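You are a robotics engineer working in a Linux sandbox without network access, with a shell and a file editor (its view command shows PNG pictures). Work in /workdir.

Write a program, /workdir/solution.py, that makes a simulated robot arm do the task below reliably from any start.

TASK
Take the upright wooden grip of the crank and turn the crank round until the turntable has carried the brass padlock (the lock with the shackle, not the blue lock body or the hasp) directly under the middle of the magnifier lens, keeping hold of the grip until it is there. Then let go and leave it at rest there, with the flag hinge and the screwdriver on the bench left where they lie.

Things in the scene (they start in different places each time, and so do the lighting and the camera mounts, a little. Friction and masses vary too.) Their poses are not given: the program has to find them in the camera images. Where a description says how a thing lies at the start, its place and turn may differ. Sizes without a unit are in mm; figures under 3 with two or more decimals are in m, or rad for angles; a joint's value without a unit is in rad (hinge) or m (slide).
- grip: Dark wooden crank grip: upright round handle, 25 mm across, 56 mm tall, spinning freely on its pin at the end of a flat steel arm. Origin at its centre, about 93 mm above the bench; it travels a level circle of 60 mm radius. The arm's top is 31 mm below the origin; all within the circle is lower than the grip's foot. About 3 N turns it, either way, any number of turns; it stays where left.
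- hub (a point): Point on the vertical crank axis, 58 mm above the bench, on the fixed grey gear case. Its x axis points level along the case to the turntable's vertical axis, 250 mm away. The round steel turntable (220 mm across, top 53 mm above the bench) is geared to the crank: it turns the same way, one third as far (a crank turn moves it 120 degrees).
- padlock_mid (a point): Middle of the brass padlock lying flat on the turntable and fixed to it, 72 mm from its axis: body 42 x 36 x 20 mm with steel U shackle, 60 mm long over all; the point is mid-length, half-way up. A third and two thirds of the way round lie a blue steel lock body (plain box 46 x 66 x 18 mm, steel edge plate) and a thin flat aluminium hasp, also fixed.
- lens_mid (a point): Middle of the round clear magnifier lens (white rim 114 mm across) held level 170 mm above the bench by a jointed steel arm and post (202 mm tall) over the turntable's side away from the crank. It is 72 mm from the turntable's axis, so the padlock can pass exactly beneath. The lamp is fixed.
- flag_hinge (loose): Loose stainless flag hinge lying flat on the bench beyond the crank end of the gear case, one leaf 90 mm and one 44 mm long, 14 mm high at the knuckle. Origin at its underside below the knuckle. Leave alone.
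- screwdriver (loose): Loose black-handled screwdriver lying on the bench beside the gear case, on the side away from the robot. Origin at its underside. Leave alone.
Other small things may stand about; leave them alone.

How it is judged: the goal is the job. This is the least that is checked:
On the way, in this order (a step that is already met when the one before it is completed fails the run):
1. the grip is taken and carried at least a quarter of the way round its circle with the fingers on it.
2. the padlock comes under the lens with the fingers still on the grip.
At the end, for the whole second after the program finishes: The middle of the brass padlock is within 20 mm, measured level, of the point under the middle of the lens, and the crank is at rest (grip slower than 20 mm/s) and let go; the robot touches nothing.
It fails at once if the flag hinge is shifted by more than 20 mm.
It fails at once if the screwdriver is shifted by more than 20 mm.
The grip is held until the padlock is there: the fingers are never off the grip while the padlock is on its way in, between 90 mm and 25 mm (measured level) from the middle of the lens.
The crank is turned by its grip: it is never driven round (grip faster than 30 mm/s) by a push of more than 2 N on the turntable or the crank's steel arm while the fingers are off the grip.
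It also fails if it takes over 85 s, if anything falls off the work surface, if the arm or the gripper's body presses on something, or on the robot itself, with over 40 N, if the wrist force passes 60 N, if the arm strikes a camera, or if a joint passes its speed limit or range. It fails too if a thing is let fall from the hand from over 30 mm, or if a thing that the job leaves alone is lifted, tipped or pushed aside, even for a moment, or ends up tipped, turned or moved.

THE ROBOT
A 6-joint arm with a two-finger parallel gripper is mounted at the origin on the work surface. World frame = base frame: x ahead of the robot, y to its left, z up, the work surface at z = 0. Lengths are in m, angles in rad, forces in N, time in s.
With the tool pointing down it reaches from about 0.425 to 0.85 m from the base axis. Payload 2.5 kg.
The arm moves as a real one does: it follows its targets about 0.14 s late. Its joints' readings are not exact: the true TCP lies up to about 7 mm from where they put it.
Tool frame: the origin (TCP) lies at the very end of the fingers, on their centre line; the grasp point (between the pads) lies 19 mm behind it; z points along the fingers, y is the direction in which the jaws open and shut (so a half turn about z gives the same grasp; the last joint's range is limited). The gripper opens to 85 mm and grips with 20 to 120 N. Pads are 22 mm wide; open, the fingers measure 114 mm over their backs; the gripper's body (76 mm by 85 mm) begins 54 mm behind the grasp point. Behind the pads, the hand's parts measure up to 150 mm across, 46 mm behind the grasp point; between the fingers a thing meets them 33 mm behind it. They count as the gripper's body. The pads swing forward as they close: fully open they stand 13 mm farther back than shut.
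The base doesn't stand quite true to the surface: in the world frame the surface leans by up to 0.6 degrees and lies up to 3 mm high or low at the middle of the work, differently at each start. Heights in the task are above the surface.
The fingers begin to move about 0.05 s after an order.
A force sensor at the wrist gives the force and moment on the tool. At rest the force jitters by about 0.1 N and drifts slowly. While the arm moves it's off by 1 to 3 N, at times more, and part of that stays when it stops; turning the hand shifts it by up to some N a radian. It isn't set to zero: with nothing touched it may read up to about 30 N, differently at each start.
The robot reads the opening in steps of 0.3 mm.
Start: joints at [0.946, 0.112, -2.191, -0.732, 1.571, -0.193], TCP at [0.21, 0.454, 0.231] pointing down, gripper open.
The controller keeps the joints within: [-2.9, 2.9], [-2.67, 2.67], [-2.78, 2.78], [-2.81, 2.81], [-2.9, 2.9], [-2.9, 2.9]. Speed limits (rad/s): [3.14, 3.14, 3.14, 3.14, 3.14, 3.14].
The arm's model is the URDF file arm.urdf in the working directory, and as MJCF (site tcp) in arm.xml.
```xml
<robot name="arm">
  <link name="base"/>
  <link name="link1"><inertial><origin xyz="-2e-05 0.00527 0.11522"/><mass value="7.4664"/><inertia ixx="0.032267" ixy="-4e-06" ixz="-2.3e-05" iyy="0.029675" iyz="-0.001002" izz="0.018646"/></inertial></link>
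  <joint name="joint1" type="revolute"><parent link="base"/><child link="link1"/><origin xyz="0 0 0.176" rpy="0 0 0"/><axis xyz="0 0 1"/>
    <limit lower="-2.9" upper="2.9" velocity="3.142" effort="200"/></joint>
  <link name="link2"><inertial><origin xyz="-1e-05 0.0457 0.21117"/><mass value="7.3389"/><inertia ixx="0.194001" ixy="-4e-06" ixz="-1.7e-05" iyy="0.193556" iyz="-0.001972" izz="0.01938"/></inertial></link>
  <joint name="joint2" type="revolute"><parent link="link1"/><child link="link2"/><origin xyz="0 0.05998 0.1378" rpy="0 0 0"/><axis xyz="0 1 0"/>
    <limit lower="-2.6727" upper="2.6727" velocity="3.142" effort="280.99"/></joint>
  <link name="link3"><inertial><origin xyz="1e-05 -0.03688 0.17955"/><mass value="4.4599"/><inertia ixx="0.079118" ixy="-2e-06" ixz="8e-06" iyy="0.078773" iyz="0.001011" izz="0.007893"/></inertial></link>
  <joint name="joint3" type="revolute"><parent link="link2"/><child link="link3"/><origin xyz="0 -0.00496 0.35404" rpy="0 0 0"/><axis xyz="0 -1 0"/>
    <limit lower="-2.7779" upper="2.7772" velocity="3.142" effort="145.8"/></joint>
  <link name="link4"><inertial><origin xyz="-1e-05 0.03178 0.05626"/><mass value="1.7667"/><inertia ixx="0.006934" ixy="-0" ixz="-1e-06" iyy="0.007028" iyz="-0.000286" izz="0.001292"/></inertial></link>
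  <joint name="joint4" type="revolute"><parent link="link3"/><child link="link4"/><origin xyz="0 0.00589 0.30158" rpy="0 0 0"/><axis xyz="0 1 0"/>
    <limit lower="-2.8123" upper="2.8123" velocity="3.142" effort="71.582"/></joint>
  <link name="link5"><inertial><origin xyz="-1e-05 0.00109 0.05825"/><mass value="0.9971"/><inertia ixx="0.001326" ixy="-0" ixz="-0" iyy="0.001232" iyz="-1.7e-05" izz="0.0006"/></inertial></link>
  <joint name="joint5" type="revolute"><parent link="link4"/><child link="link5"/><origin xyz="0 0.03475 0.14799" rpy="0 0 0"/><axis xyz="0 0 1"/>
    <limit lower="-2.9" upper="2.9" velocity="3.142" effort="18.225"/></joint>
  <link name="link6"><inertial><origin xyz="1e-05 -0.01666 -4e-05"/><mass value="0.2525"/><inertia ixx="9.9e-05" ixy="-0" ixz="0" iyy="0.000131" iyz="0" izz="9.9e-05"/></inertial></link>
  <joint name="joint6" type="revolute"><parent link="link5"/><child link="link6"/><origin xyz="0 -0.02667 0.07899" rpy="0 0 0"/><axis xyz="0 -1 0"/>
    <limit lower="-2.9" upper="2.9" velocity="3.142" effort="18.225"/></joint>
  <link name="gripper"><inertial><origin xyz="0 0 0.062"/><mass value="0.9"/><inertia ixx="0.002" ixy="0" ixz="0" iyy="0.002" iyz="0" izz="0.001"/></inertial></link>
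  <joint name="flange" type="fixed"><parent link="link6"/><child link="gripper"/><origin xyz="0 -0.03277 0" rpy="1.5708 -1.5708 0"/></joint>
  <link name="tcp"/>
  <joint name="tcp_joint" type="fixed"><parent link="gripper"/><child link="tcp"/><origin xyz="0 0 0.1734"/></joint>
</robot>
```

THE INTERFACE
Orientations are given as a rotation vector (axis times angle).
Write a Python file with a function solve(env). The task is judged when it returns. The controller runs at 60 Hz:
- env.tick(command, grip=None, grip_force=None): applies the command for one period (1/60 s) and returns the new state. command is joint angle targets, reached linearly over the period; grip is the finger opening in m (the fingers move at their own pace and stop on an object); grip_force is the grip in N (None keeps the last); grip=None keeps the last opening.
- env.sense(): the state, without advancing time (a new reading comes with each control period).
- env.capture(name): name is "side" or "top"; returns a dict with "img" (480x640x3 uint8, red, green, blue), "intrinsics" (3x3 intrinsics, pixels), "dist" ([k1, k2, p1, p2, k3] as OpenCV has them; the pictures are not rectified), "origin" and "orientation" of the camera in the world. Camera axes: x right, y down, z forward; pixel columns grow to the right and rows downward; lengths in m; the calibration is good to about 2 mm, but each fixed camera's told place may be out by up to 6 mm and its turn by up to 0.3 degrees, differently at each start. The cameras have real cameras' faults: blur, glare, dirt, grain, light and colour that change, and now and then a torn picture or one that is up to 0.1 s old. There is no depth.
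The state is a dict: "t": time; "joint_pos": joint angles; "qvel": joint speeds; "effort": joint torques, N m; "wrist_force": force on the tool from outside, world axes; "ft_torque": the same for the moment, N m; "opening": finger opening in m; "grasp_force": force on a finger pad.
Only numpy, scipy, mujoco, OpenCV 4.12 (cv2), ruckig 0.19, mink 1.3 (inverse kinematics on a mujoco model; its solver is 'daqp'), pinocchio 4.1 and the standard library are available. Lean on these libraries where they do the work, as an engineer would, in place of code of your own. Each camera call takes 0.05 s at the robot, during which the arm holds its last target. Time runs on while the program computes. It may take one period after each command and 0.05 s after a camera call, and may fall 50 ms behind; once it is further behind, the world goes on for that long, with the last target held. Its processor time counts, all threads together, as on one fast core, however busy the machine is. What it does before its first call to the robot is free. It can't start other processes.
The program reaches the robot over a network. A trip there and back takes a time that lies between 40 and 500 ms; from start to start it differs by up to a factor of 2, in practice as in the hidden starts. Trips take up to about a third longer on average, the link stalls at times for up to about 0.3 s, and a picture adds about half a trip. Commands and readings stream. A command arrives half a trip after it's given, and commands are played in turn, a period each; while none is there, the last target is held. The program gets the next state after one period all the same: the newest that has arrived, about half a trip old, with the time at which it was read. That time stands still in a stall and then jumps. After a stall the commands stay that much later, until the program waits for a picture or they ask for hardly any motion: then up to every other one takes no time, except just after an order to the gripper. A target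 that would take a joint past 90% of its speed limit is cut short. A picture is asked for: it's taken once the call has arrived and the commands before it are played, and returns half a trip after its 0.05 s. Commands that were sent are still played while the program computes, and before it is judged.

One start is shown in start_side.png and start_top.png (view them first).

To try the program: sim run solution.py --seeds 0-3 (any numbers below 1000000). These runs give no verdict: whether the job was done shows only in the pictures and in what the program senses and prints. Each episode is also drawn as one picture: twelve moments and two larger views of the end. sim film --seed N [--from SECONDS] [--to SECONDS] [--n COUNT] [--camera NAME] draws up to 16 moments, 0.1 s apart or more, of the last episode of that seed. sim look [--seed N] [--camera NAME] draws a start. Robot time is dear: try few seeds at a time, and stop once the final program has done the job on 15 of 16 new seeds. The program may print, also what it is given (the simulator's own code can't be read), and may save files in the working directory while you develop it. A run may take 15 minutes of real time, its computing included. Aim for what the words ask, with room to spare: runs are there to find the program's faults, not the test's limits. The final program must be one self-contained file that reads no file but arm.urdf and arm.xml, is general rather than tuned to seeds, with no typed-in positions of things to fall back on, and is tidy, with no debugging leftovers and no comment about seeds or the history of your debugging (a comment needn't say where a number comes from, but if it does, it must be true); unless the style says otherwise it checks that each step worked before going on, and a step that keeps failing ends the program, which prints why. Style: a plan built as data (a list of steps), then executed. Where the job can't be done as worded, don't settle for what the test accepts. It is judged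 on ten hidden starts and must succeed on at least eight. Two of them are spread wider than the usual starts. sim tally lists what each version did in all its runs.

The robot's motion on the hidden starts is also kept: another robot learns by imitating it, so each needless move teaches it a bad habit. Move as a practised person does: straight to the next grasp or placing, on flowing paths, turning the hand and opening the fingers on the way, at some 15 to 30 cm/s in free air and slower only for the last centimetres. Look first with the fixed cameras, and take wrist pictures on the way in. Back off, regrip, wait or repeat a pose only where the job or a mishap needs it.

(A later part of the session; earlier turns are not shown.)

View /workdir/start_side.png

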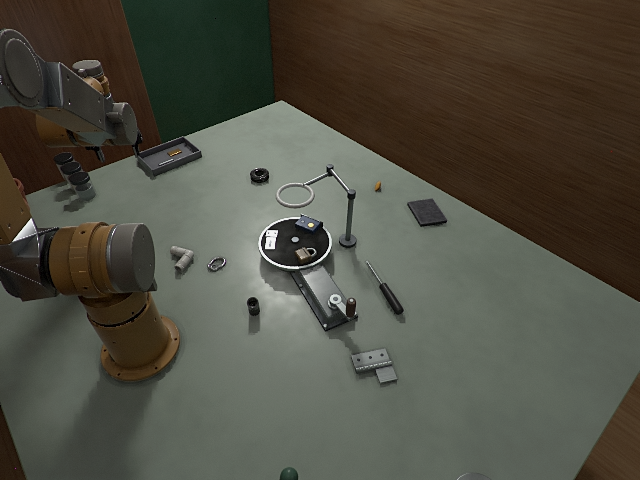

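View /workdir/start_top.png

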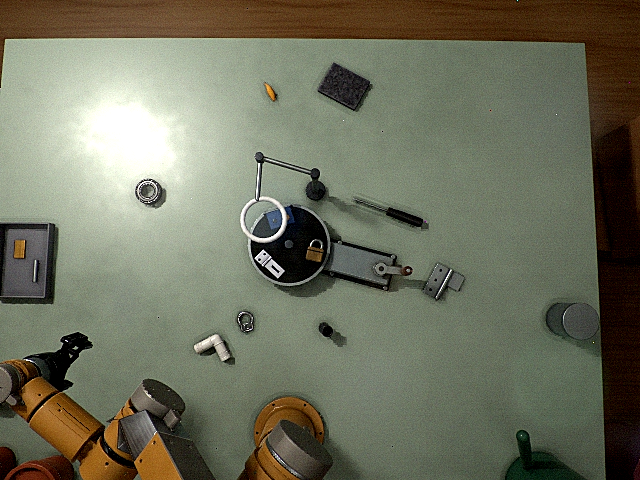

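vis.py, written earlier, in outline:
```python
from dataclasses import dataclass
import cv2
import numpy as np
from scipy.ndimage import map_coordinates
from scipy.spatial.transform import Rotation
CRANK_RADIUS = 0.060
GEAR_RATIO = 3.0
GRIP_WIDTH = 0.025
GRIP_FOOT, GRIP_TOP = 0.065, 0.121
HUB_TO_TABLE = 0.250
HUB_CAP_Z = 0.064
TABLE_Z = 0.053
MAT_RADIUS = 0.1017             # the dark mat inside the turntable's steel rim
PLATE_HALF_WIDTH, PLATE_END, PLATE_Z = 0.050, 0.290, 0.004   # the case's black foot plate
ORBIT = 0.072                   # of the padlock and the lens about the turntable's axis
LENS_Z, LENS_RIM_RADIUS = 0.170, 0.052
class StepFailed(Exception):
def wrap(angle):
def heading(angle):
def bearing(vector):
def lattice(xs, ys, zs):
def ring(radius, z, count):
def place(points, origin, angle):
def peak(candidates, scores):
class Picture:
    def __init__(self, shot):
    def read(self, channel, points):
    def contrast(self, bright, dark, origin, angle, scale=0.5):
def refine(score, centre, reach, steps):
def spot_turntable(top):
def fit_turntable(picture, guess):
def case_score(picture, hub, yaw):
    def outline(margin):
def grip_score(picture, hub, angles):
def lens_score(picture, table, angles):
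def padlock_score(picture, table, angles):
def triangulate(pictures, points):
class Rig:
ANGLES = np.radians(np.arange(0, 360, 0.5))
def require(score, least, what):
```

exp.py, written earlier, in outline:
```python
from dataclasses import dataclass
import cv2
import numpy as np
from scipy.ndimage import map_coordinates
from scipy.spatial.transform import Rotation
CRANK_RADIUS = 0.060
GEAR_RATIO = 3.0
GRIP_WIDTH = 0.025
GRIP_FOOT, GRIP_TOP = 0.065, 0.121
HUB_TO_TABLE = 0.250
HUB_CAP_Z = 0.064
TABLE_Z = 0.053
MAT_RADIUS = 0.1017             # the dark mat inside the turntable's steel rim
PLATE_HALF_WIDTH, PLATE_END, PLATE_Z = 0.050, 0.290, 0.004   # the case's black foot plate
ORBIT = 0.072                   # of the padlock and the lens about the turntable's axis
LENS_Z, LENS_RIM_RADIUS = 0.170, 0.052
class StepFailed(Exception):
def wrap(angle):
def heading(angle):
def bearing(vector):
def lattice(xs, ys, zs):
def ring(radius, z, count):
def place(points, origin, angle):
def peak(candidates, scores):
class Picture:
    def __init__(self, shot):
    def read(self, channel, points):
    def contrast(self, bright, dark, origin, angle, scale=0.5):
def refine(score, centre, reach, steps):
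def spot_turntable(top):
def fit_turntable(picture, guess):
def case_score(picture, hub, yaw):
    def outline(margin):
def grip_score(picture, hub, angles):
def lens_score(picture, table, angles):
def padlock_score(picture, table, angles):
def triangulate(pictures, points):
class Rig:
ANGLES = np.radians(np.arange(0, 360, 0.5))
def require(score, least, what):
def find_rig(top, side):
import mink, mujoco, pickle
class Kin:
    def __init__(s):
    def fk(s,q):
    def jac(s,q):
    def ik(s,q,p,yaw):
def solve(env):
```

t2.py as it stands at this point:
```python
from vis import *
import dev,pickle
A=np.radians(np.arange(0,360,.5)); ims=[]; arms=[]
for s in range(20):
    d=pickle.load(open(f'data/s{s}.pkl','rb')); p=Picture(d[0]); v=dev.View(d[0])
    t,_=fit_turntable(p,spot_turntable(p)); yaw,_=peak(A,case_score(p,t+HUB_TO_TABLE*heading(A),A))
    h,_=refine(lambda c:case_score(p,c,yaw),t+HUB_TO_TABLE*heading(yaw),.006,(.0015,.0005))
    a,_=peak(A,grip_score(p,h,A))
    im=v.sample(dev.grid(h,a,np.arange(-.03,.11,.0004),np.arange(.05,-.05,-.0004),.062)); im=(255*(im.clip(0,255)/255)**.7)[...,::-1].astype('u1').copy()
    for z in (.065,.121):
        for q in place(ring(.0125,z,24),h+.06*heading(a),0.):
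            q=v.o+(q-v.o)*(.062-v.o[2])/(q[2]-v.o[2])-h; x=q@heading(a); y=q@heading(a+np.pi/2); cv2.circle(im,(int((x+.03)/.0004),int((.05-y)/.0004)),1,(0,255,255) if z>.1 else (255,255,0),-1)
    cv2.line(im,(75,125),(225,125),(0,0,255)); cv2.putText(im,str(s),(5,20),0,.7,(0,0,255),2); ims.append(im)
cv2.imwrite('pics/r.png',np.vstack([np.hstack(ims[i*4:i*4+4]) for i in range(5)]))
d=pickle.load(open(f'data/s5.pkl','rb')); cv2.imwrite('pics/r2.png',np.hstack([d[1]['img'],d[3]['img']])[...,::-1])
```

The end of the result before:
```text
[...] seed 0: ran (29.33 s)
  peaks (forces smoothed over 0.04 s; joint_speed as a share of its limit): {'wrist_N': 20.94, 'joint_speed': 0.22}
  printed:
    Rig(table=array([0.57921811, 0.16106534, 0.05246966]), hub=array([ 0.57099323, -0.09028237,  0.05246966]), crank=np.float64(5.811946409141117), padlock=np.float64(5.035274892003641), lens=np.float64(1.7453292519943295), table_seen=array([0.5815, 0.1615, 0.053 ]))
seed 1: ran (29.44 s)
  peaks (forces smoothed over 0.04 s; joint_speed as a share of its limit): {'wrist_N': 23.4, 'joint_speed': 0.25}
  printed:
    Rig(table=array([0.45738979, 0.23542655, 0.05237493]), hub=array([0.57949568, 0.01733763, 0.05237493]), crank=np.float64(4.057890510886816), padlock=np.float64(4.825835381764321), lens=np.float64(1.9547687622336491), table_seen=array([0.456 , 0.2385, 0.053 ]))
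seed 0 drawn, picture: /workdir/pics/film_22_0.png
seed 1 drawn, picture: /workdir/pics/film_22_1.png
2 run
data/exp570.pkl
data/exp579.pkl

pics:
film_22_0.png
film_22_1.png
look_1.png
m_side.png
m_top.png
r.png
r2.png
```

```bash
cd /workdir; python3 -c "import matplotlib; print(matplotlib.__version__)"; cat > pl.py <<'E'
import cv2,numpy as np
def plot(panels,fn,W=1500,H=210):
    out=[]
    for name,t,Y in panels:
        Y=np.asarray(Y,float).reshape(len(t),-1); t=np.asarray(t); im=np.full((H,W,3),255,'u1'); lo,hi=Y.min(),Y.max()+1e-9
        X=lambda t_:(60+(t_-t[0])/(t[-1]-t[0])*(W-70)); y=lambda v:H-15-(v-lo)/(hi-lo)*(H-30)
        for s in range(int(t[0])+1,int(t[-1])+1): cv2.line(im,(int(X(s)),0),(int(X(s)),H),(225,)*3); cv2.putText(im,str(s),(int(X(s)),H-2),0,.35,(0,0,0))
        for v in list(np.linspace(lo,hi,5)): cv2.line(im,(60,int(y(v))),(W,int(y(v))),(225,)*3); cv2.putText(im,f'{v:.3g}',(0,int(y(v))),0,.4,(0,0,0))
        cv2.line(im,(60,int(y(0))),(W,int(y(0))),(150,)*3)
        for k in range(Y.shape[1]): cv2.polylines(im,[np.c_[X(t),y(Y[:,k])].astype('i4')],0,[(0,0,220),(0,160,0),(220,0,0),(0,0,0),(200,0,200),(0,180,200)][k],1,cv2.LINE_AA)
        cv2.putText(im,name,(70,14),0,.5,(0,0,0)); out.append(im)
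    cv2.imwrite(fn,np.vstack(out))
E
cat > a1.py <<'E'
from pl import *; from vis import *; import pickle
P=[]
for f in ('570','579'):
    L,rig,yaw,sh=pickle.load(open(f'data/exp{f}.pkl','rb')); G=lambda k:np.array([l[k] for l in L]); tag=G('tag'); t=np.arange(len(L))/60
    i0=np.where(tag=='wait')[0][-1]; F=G('wrist_force')-G('wrist_force')[i0-10:i0].mean(0); T=G('ft_torque')-G('ft_torque')[i0-10:i0].mean(0)
    cmd=G('cmd'); p=G('p'); e=heading(rig['crank']); a=np.where(tag=='turn')[0]; ang=rig['crank']+np.clip(np.arange(len(L))-a[0]-20,0,720)/100
    er=heading(ang); et=heading(ang+np.pi/2); loc=lambda V:np.c_[(V*er).sum(1),(V*et).sum(1),V[:,2]]
    c=cmd-.06*heading(rig['crank']+np.clip(np.arange(len(L))-a[0],0,719)/100); c0=c[i0]
    D=loc(p-c0)-[.06,0,0]; D[:i0-50]=0; c[:i0]=c0
    P+=[('F rad,tan,z',t,loc(F)),('T xyz',t,T),('meas rad, z; cx cy',t,np.c_[D[:,[0,2]],(c-c0)[:,:2]].clip(-.01,.01)*1e3),('open, gf',t,np.c_[G('opening')*1e3,G('grasp_force')])]
    print(f,'noise',F[i0-15:i0].std(0),T[i0-15:i0].std(0),'err',(p-cmd)[i0],(G('joint_pos')-G('qc'))[i0],np.degrees(yaw-rig['crank']), G('t')[[0,100,-100]])
    for i in range(i0+15,i0+75,2): print(i-i0,round(L[i]['t'],3),round(L[i]['opening']*1e3,1),round(L[i]['grasp_force'],1),loc(F)[i].round(1),T[i].round(3))
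    cv2.imwrite(f'pics/e{f}.png',np.hstack([s['img'] for s in sh])[...,::-1])
plot(P,'pics/r.png')
E
python3 a1.py
```

View /workdir/pics/r.png

View /workdir/pics/film_22_0.png

View /workdir/pics/e579.png

```text
570 noise [0.12769809 0.10935504 0.11111551] [0.00921893 0.00417912 0.00677848] err [ 8.40191822e-05 -1.08143605e-06  1.52562234e-04] [ 3.18643437e-05 -1.97153900e-04  8.65554523e-05  2.09972319e-05
  2.90050350e-05  8.87318173e-07] -450.0 [ 0.7583  2.425  25.2583]
15 6.825 85.4 0.0 [0.1 0.2 0.1] [ 0.005  0.012 -0.001]
17 6.858 85.4 0.0 [-0.1  0.   0.1] [ 0.004 -0.009 -0.001]
19 6.892 84.9 0.0 [0.1 0.  0.4] [0.001 0.015 0.023]
21 6.925 80.9 0.0 [-0.1  0.2  0.1] [ 0.01  -0.005  0.005]
23 6.958 76.6 0.0 [-0.1  0.1  0.1] [-0.007  0.016  0.015]
25 6.992 72.1 0.0 [0.  0.2 0.2] [0.008 0.003 0.007]
27 7.025 67.6 0.0 [-0.   0.1 -0. ] [0.004 0.004 0.003]
29 7.058 62.7 0.0 [-0.1  0.1  0.1] [0.004 0.007 0.004]
31 7.092 57.9 0.0 [-0.2  0.1  0.1] [0.012 0.002 0.008]
33 7.125 52.9 0.0 [-0.1 -0.   0.2] [ 0.008 -0.     0.003]
35 7.158 47.8 0.0 [-0.2  0.2  0.3] [ 0.002 -0.006  0.001]
37 7.192 42.7 0.0 [-0.1  0.2  0.2] [ 0.007  0.005 -0.006]
39 7.225 37.4 0.0 [-0.1  0.1  0.1] [ 0.012 -0.004  0.013]
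41 7.258 32.3 2.0 [-0.8  5.   2. ] [ 0.834 -0.393 -0.004]
43 7.292 27.0 1.3 [0.4 2.  1.1] [ 0.398 -0.259  0.008]
45 7.325 23.5 42.6 [-2.   1.8  4.9] [0.612 0.204 0.001]
47 7.358 23.5 42.8 [-3.5  2.6  6.6] [0.971 0.386 0.001]
49 7.392 23.5 42.8 [-3.9  1.6  6.8] [0.823 0.462 0.005]
51 7.425 23.5 42.8 [-3.5  1.   5.9] [ 0.648  0.424 -0.008]
53 7.458 23.5 42.9 [-3.8  1.6  6.4] [ 0.789  0.46  -0.009]
55 7.492 23.5 42.9 [-3.6  1.9  6.2] [0.859 0.424 0.005]
57 7.525 23.5 42.9 [-3.4  1.5  6.2] [ 0.759  0.429 -0.002]
59 7.558 23.5 42.9 [-3.3  1.7  6. ] [0.756 0.416 0.002]
61 7.592 23.5 42.9 [-3.6  1.9  6.4] [ 0.842  0.441 -0.013]
63 7.625 23.5 42.9 [-3.5  1.7  5.8] [0.773 0.432 0.005]
65 7.658 23.5 42.9 [-3.4  1.7  6.1] [ 0.765  0.421 -0.002]
67 7.692 23.5 42.9 [-3.5  2.1  6.2] [0.823 0.436 0.011]
69 7.725 23.5 42.9 [-3.6  1.7  6.1] [ 0.801  0.423 -0.006]
71 7.758 23.5 42.9 [-3.4  1.8  6.1] [ 0.764  0.424 -0.007]
73 7.792 23.5 42.9 [-3.5  2.   6.1] [ 0.812  0.449 -0.011]
579 noise [0.18151986 0.14431129 0.14134162] [0.00723234 0.00816852 0.00666112] err [ 9.55611139e-05 -2.21476382e-05  1.30611875e-04] [-6.69063112e-06 -1.90664421e-04  1.35327988e-04  7.00037606e-05
  1.73918823e-05 -1.22845394e-05] -269.99999999999994 [ 0.8     2.4667 25.3   ]
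15 6.867 85.4 0.0 [-0.2  0.1  0.1] [-0.004 -0.    -0.008]
17 6.9 85.4 0.0 [-0.1  0.   0.1] [ 0.002  0.017 -0.002]
19 6.933 85.4 0.0 [-0.2 -0.   0.1] [-0.001  0.001 -0.005]
21 6.967 83.0 0.0 [-0.2  0.1  0.2] [ 0.013 -0.012 -0.001]
23 7.0 78.8 0.0 [-0.2  0.1  0.2] [ 0.005 -0.009  0.004]
25 7.033 74.2 0.0 [-0.2  0.2  0.1] [0.009 0.006 0.009]
27 7.067 69.7 0.0 [-0.2  0.1  0.1] [-0.009  0.005  0.001]
29 7.1 65.1 0.0 [-0.1  0.1  0.1] [-0.01   0.003 -0.013]
31 7.133 60.3 0.0 [-0.1  0.1  0.3] [-0.005  0.002 -0.012]
33 7.167 55.3 0.0 [-0.1  0.1  0.1] [-0.005  0.003 -0.002]
35 7.2 50.5 0.0 [0.  0.1 0.1] [ 0.008 -0.008 -0.006]
37 7.233 45.1 0.0 [-0.   0.2  0.1] [-0.002 -0.009 -0.021]
39 7.267 40.0 0.0 [-0.   0.2  0.1] [ 0.001 -0.001 -0.001]
41 7.3 34.7 2.1 [1.3 3.8 0.1] [-0.478 -0.561 -0.   ]
43 7.333 29.6 1.6 [ 0.2  3.6 -0.1] [-0.363 -0.483 -0.013]
45 7.367 24.3 2.4 [1.2 2.6 3.9] [-0.314 -0.275 -0.005]
47 7.4 23.5 42.2 [1.9 1.1 3.9] [-0.351  0.059 -0.004]
49 7.433 23.5 42.3 [ 2.6 -1.   8.2] [-0.2    0.505  0.005]
51 7.467 23.5 42.3 [ 2.  -1.   5.9] [-0.057  0.418  0.005]
53 7.5 23.5 42.3 [ 2.5 -0.7  7.2] [-0.25   0.376 -0.01 ]
55 7.533 23.5 42.3 [ 2.2 -0.9  5.8] [-0.158  0.385  0.012]
57 7.567 23.5 42.3 [ 2.4 -1.4  7.1] [-0.125  0.435  0.006]
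59 7.6 23.5 42.3 [ 2.1 -0.6  6.1] [-0.205  0.352  0.004]
61 7.633 23.5 42.3 [ 2.2 -1.   6.7] [-0.159  0.429  0.01 ]
63 7.667 23.5 42.3 [ 2.2 -0.8  6.5] [-0.136  0.389  0.003]
65 7.7 23.5 42.3 [ 2.3 -0.6  6.5] [-0.187  0.399  0.001]
67 7.733 23.5 42.3 [ 2.1 -0.9  6.7] [-0.153  0.401 -0.01 ]
69 7.767 23.5 42.3 [ 2.2 -0.8  6.8] [-0.151  0.398 -0.009]
71 7.8 23.5 42.3 [ 2.2 -0.7  6.7] [-0.196  0.383 -0.009]
73 7.833 23.5 42.3 [ 2.2 -0.8  6.7] [-0.156  0.413 -0.008]
Traceback (most recent call last):
  File "<string>", line 1, in <module>
    import matplotlib; print(matplotlib.__version__)
    ^^^^^^^^^^^^^^^^^
ModuleNotFoundError: No module named 'matplotlib'
```

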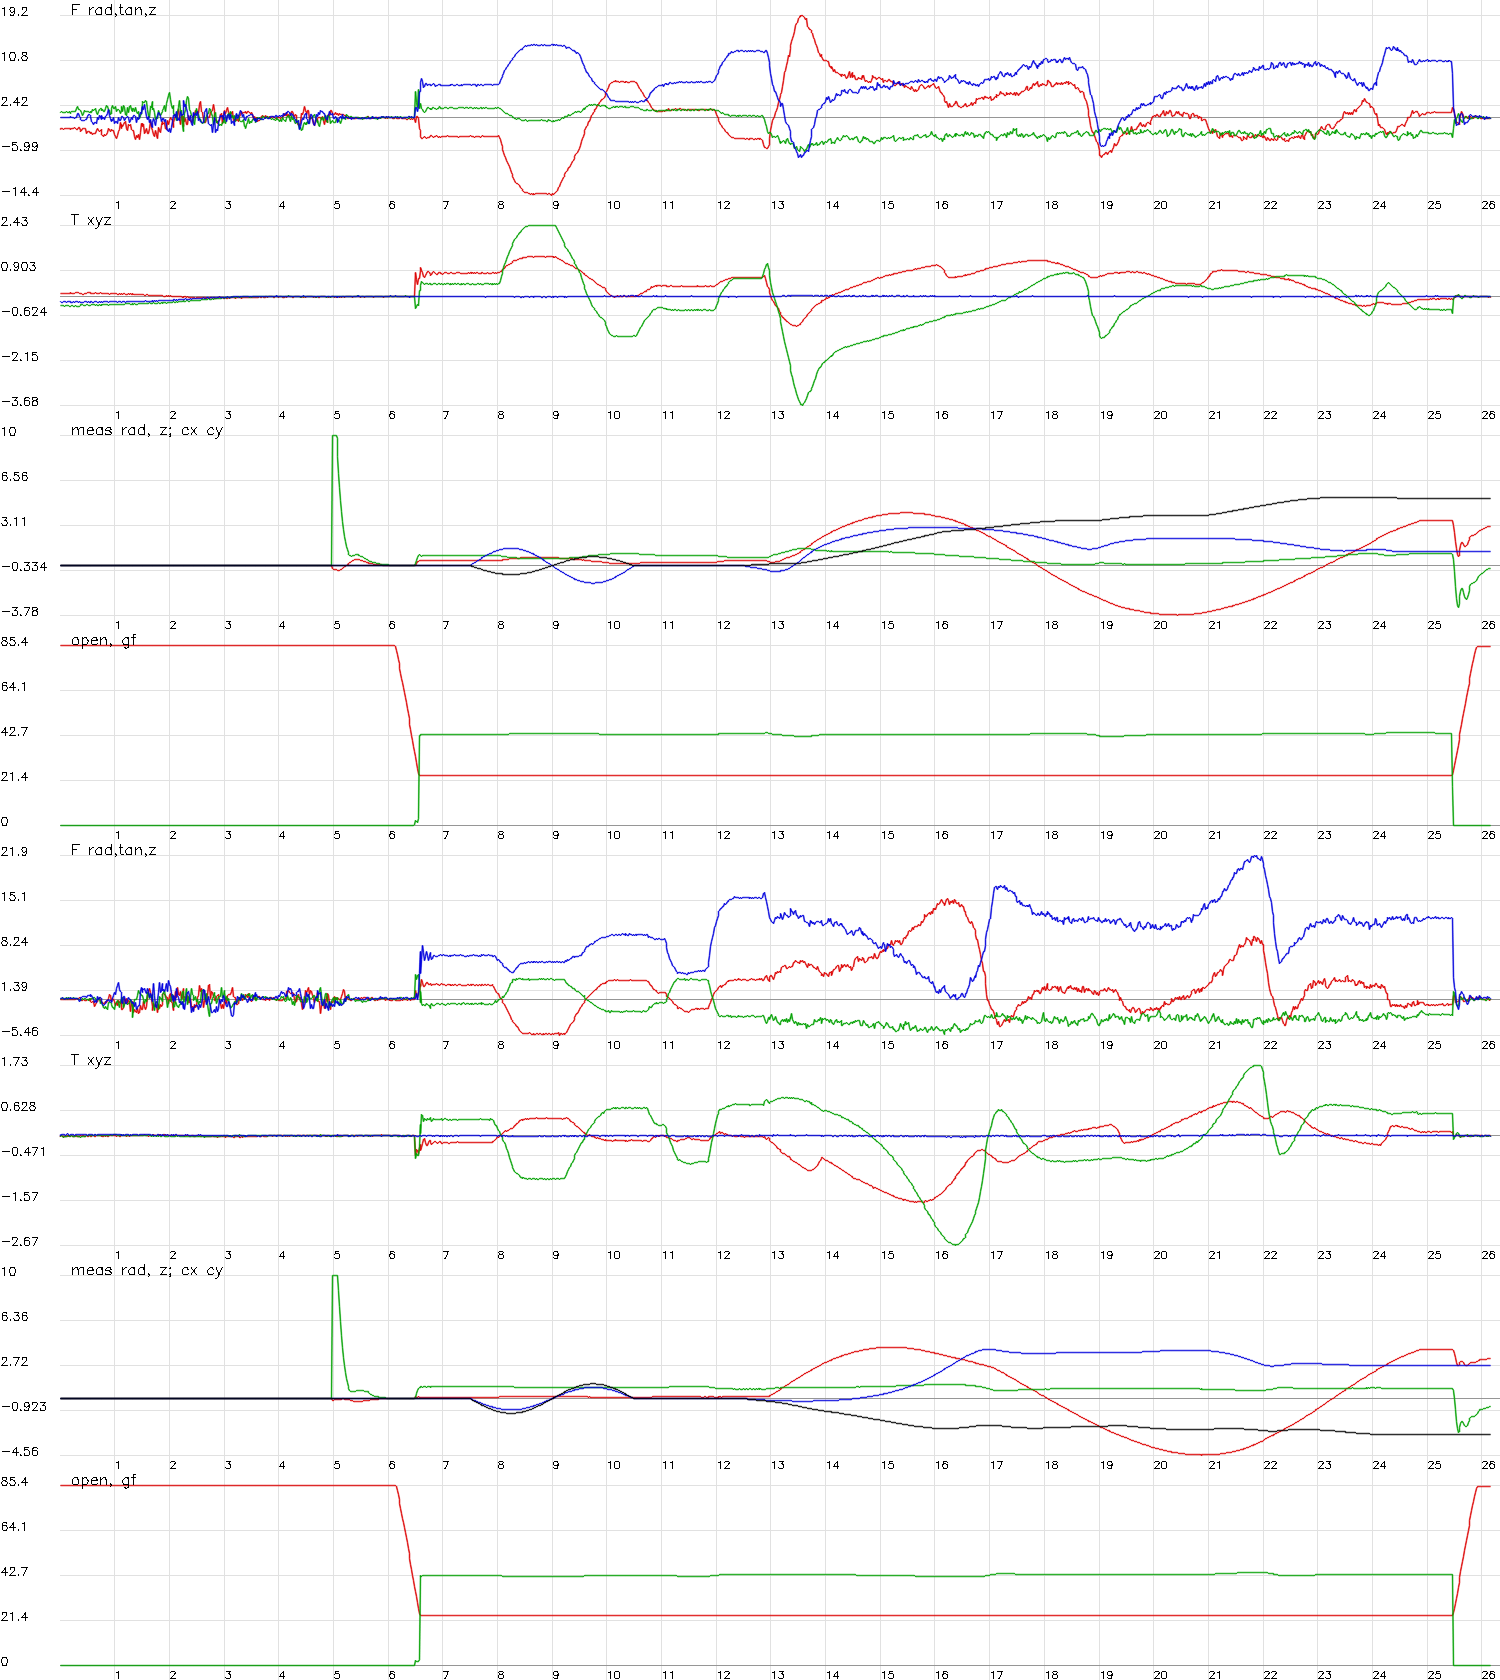

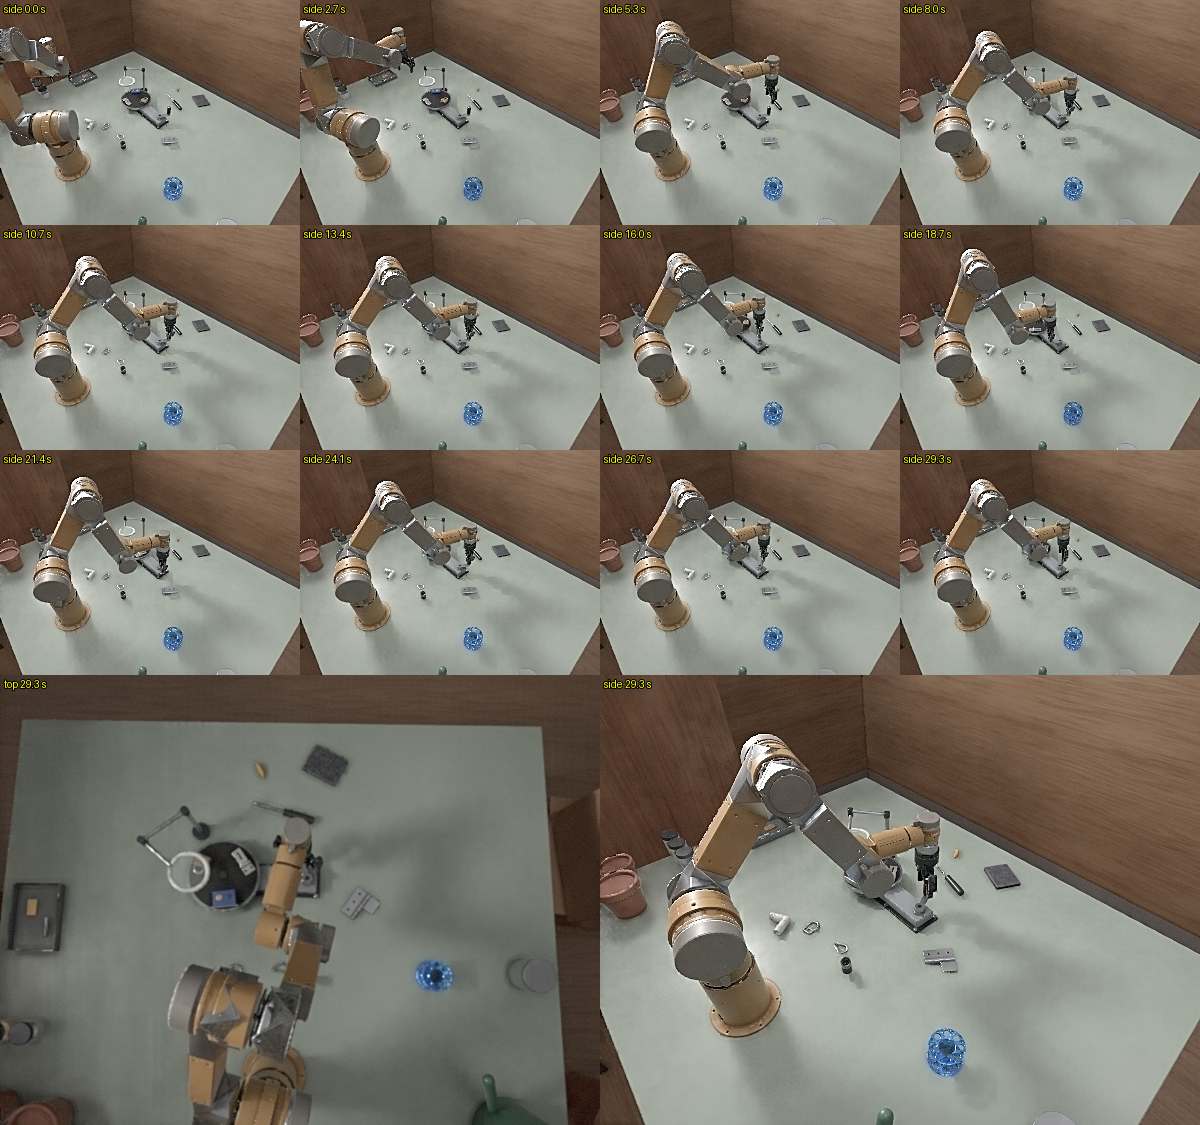

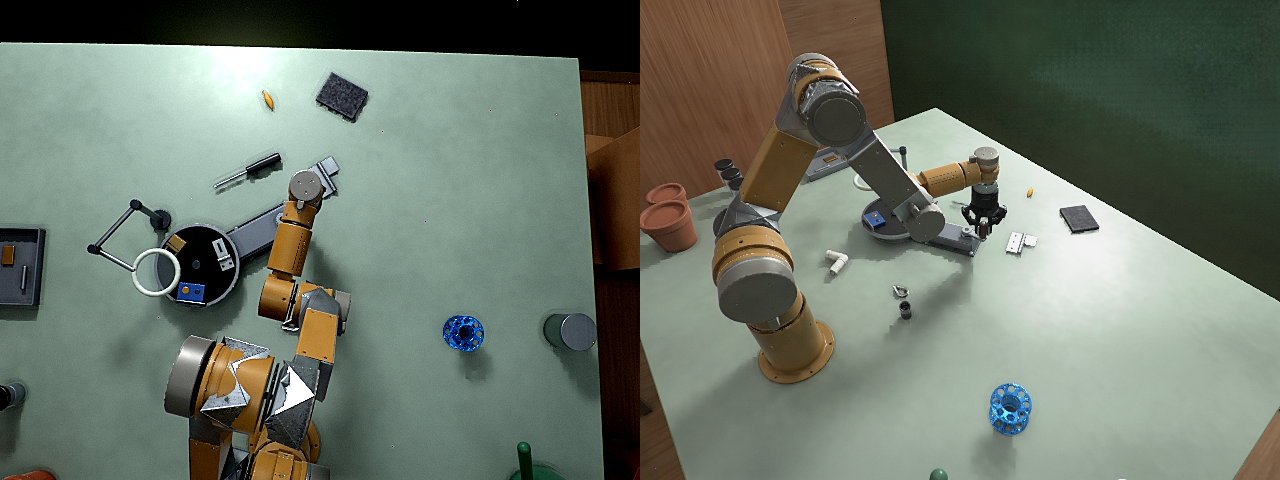

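```bash
cd /workdir; cat > a2.py <<'E'
from pl import *; from exp import *; import pickle
from scipy.optimize import least_squares
P=[]
for f in ('570','579'):
    L,rig,yaw,sh=pickle.load(open(f'data/exp{f}.pkl','rb')); G=lambda k:np.array([l[k] for l in L]); tag=G('tag')
    i0=np.where(tag=='wait')[0][-1]; F=G('wrist_force')-G('wrist_force')[i0-10:i0].mean(0); T=G('ft_torque')-G('ft_torque')[i0-10:i0].mean(0)
    a=np.where(tag=='turn')[0]; p=G('p')[a]; r=least_squares(lambda x:np.hypot(*(p[:,:2]-x[:2]).T)-x[2],np.r_[rig['hub'][:2],.06])
    d=r.x[:2]-rig['hub'][:2]; print(f,'c-hub rad,tan',d@heading(rig['crank'])[:2]*1e3,d@heading(rig['crank']+np.pi/2)[:2]*1e3,'R',r.x[2],'res',r.fun.std())
    print(' offset',np.linalg.lstsq(np.c_[F[a]@heading(yaw),F[a]@heading(yaw-np.pi/2),np.ones(len(a))],T[a,2],rcond=None)[0]*1e3)
    er=(p-np.r_[r.x[:2],0])*[1,1,0]/.06
    P+=[('res mm, Fr/20, z',a/60,np.c_[r.fun*1e3,(F[a]*er).sum(1)/20,(p[:,2]-.084)*1e3])]
    top=Picture(sh[0]); s=padlock_score(top,rig['table_seen'],ANGLES); print(' padlock',[np.degrees(ANGLES[x.argmax()]) for x in s],[x.max() for x in s],np.degrees(rig['padlock']+7.19/3)%360)
plot(P,'pics/r.png')
k=Kin(); q=np.array([0.946, 0.112, -2.191, -0.732, 1.571, -0.193])
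for r in (.5,.45,.425,.4,.38,.36,.34):
    for z in (.084,.16,.26):
        for _ in range(3): q=k.ik(q,r*heading(1.1)+[0,0,z],0.5)
        print(r,z,q.round(2),end=' | ')
    print()
E
python3 a2.py
```

View /workdir/pics/r.png

```text
570 c-hub rad,tan 0.3136974372870115 3.9377040613375507 R 0.0601437286153306 res 0.00016891227865330715
 offset [-0.78348358 -1.51271893  5.46832436]
 padlock [np.float64(65.5), np.float64(67.5)] [np.float32(0.22014584), np.float32(0.703669)] 65.81888489968736
579 c-hub rad,tan 0.07269844508151095 4.484768704753764 R 0.06015947263641494 res 0.00017137816637239305
 offset [-1.80050257  0.57386563 -1.31758552]
 padlock [np.float64(54.0), np.float64(54.5)] [np.float32(0.5881021), np.float32(0.88203263)] 53.818884899687305
0.5 0.084 [ 0.91  0.58 -2.33 -1.34  1.57 -1.16] | 0.5 0.16 [ 0.91  0.31 -2.29 -1.03  1.57 -1.16] | 0.5 0.26 [ 0.91  0.05 -2.14 -0.62  1.57 -1.16] | 
0.45 0.084 [ 0.89  0.54 -2.5  -1.47  1.57 -1.19] | 0.45 0.16 [ 0.89  0.21 -2.45 -1.09  1.57 -1.19] | 0.45 0.26 [ 0.89 -0.1  -2.28 -0.61  1.57 -1.19] | 
0.425 0.084 [ 0.87  0.54 -2.58 -1.55  1.57 -1.2 ] | 0.425 0.16 [ 0.87  0.15 -2.53 -1.12  1.57 -1.2 ] | 0.425 0.26 [ 0.87 -0.18 -2.34 -0.6   1.57 -1.2 ] | 
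0.4 0.084 [ 0.86  0.54 -2.67 -1.64  1.57 -1.21] | 0.4 0.16 [ 0.86  0.1  -2.61 -1.13  1.57 -1.21] | 0.4 0.26 [ 0.86 -0.26 -2.41 -0.57  1.57 -1.21] | 
0.38 0.084 [ 0.85  0.55 -2.74 -1.72  1.57 -1.23] | 0.38 0.16 [ 0.85  0.05 -2.67 -1.14  1.57 -1.23] | 0.38 0.26 [ 0.85 -0.34 -2.45 -0.54  1.57 -1.23] | 
0.36 0.084 [ 0.83  0.59 -2.81 -1.82  1.57 -1.24] | 0.36 0.16 [ 0.83 -0.01 -2.73 -1.15  1.57 -1.24] | 0.36 0.26 [ 0.83 -0.42 -2.49 -0.5   1.57 -1.24] | 
0.34 0.084 [  0.81 -12.17  -2.96  10.79   1.57  -1.26] | 0.34 0.16 [  0.81 -12.64  -2.79  11.43   1.57  -1.26] | 0.34 0.26 [  0.81 -13.08  -2.53  12.12   1.57  -1.26] |
```

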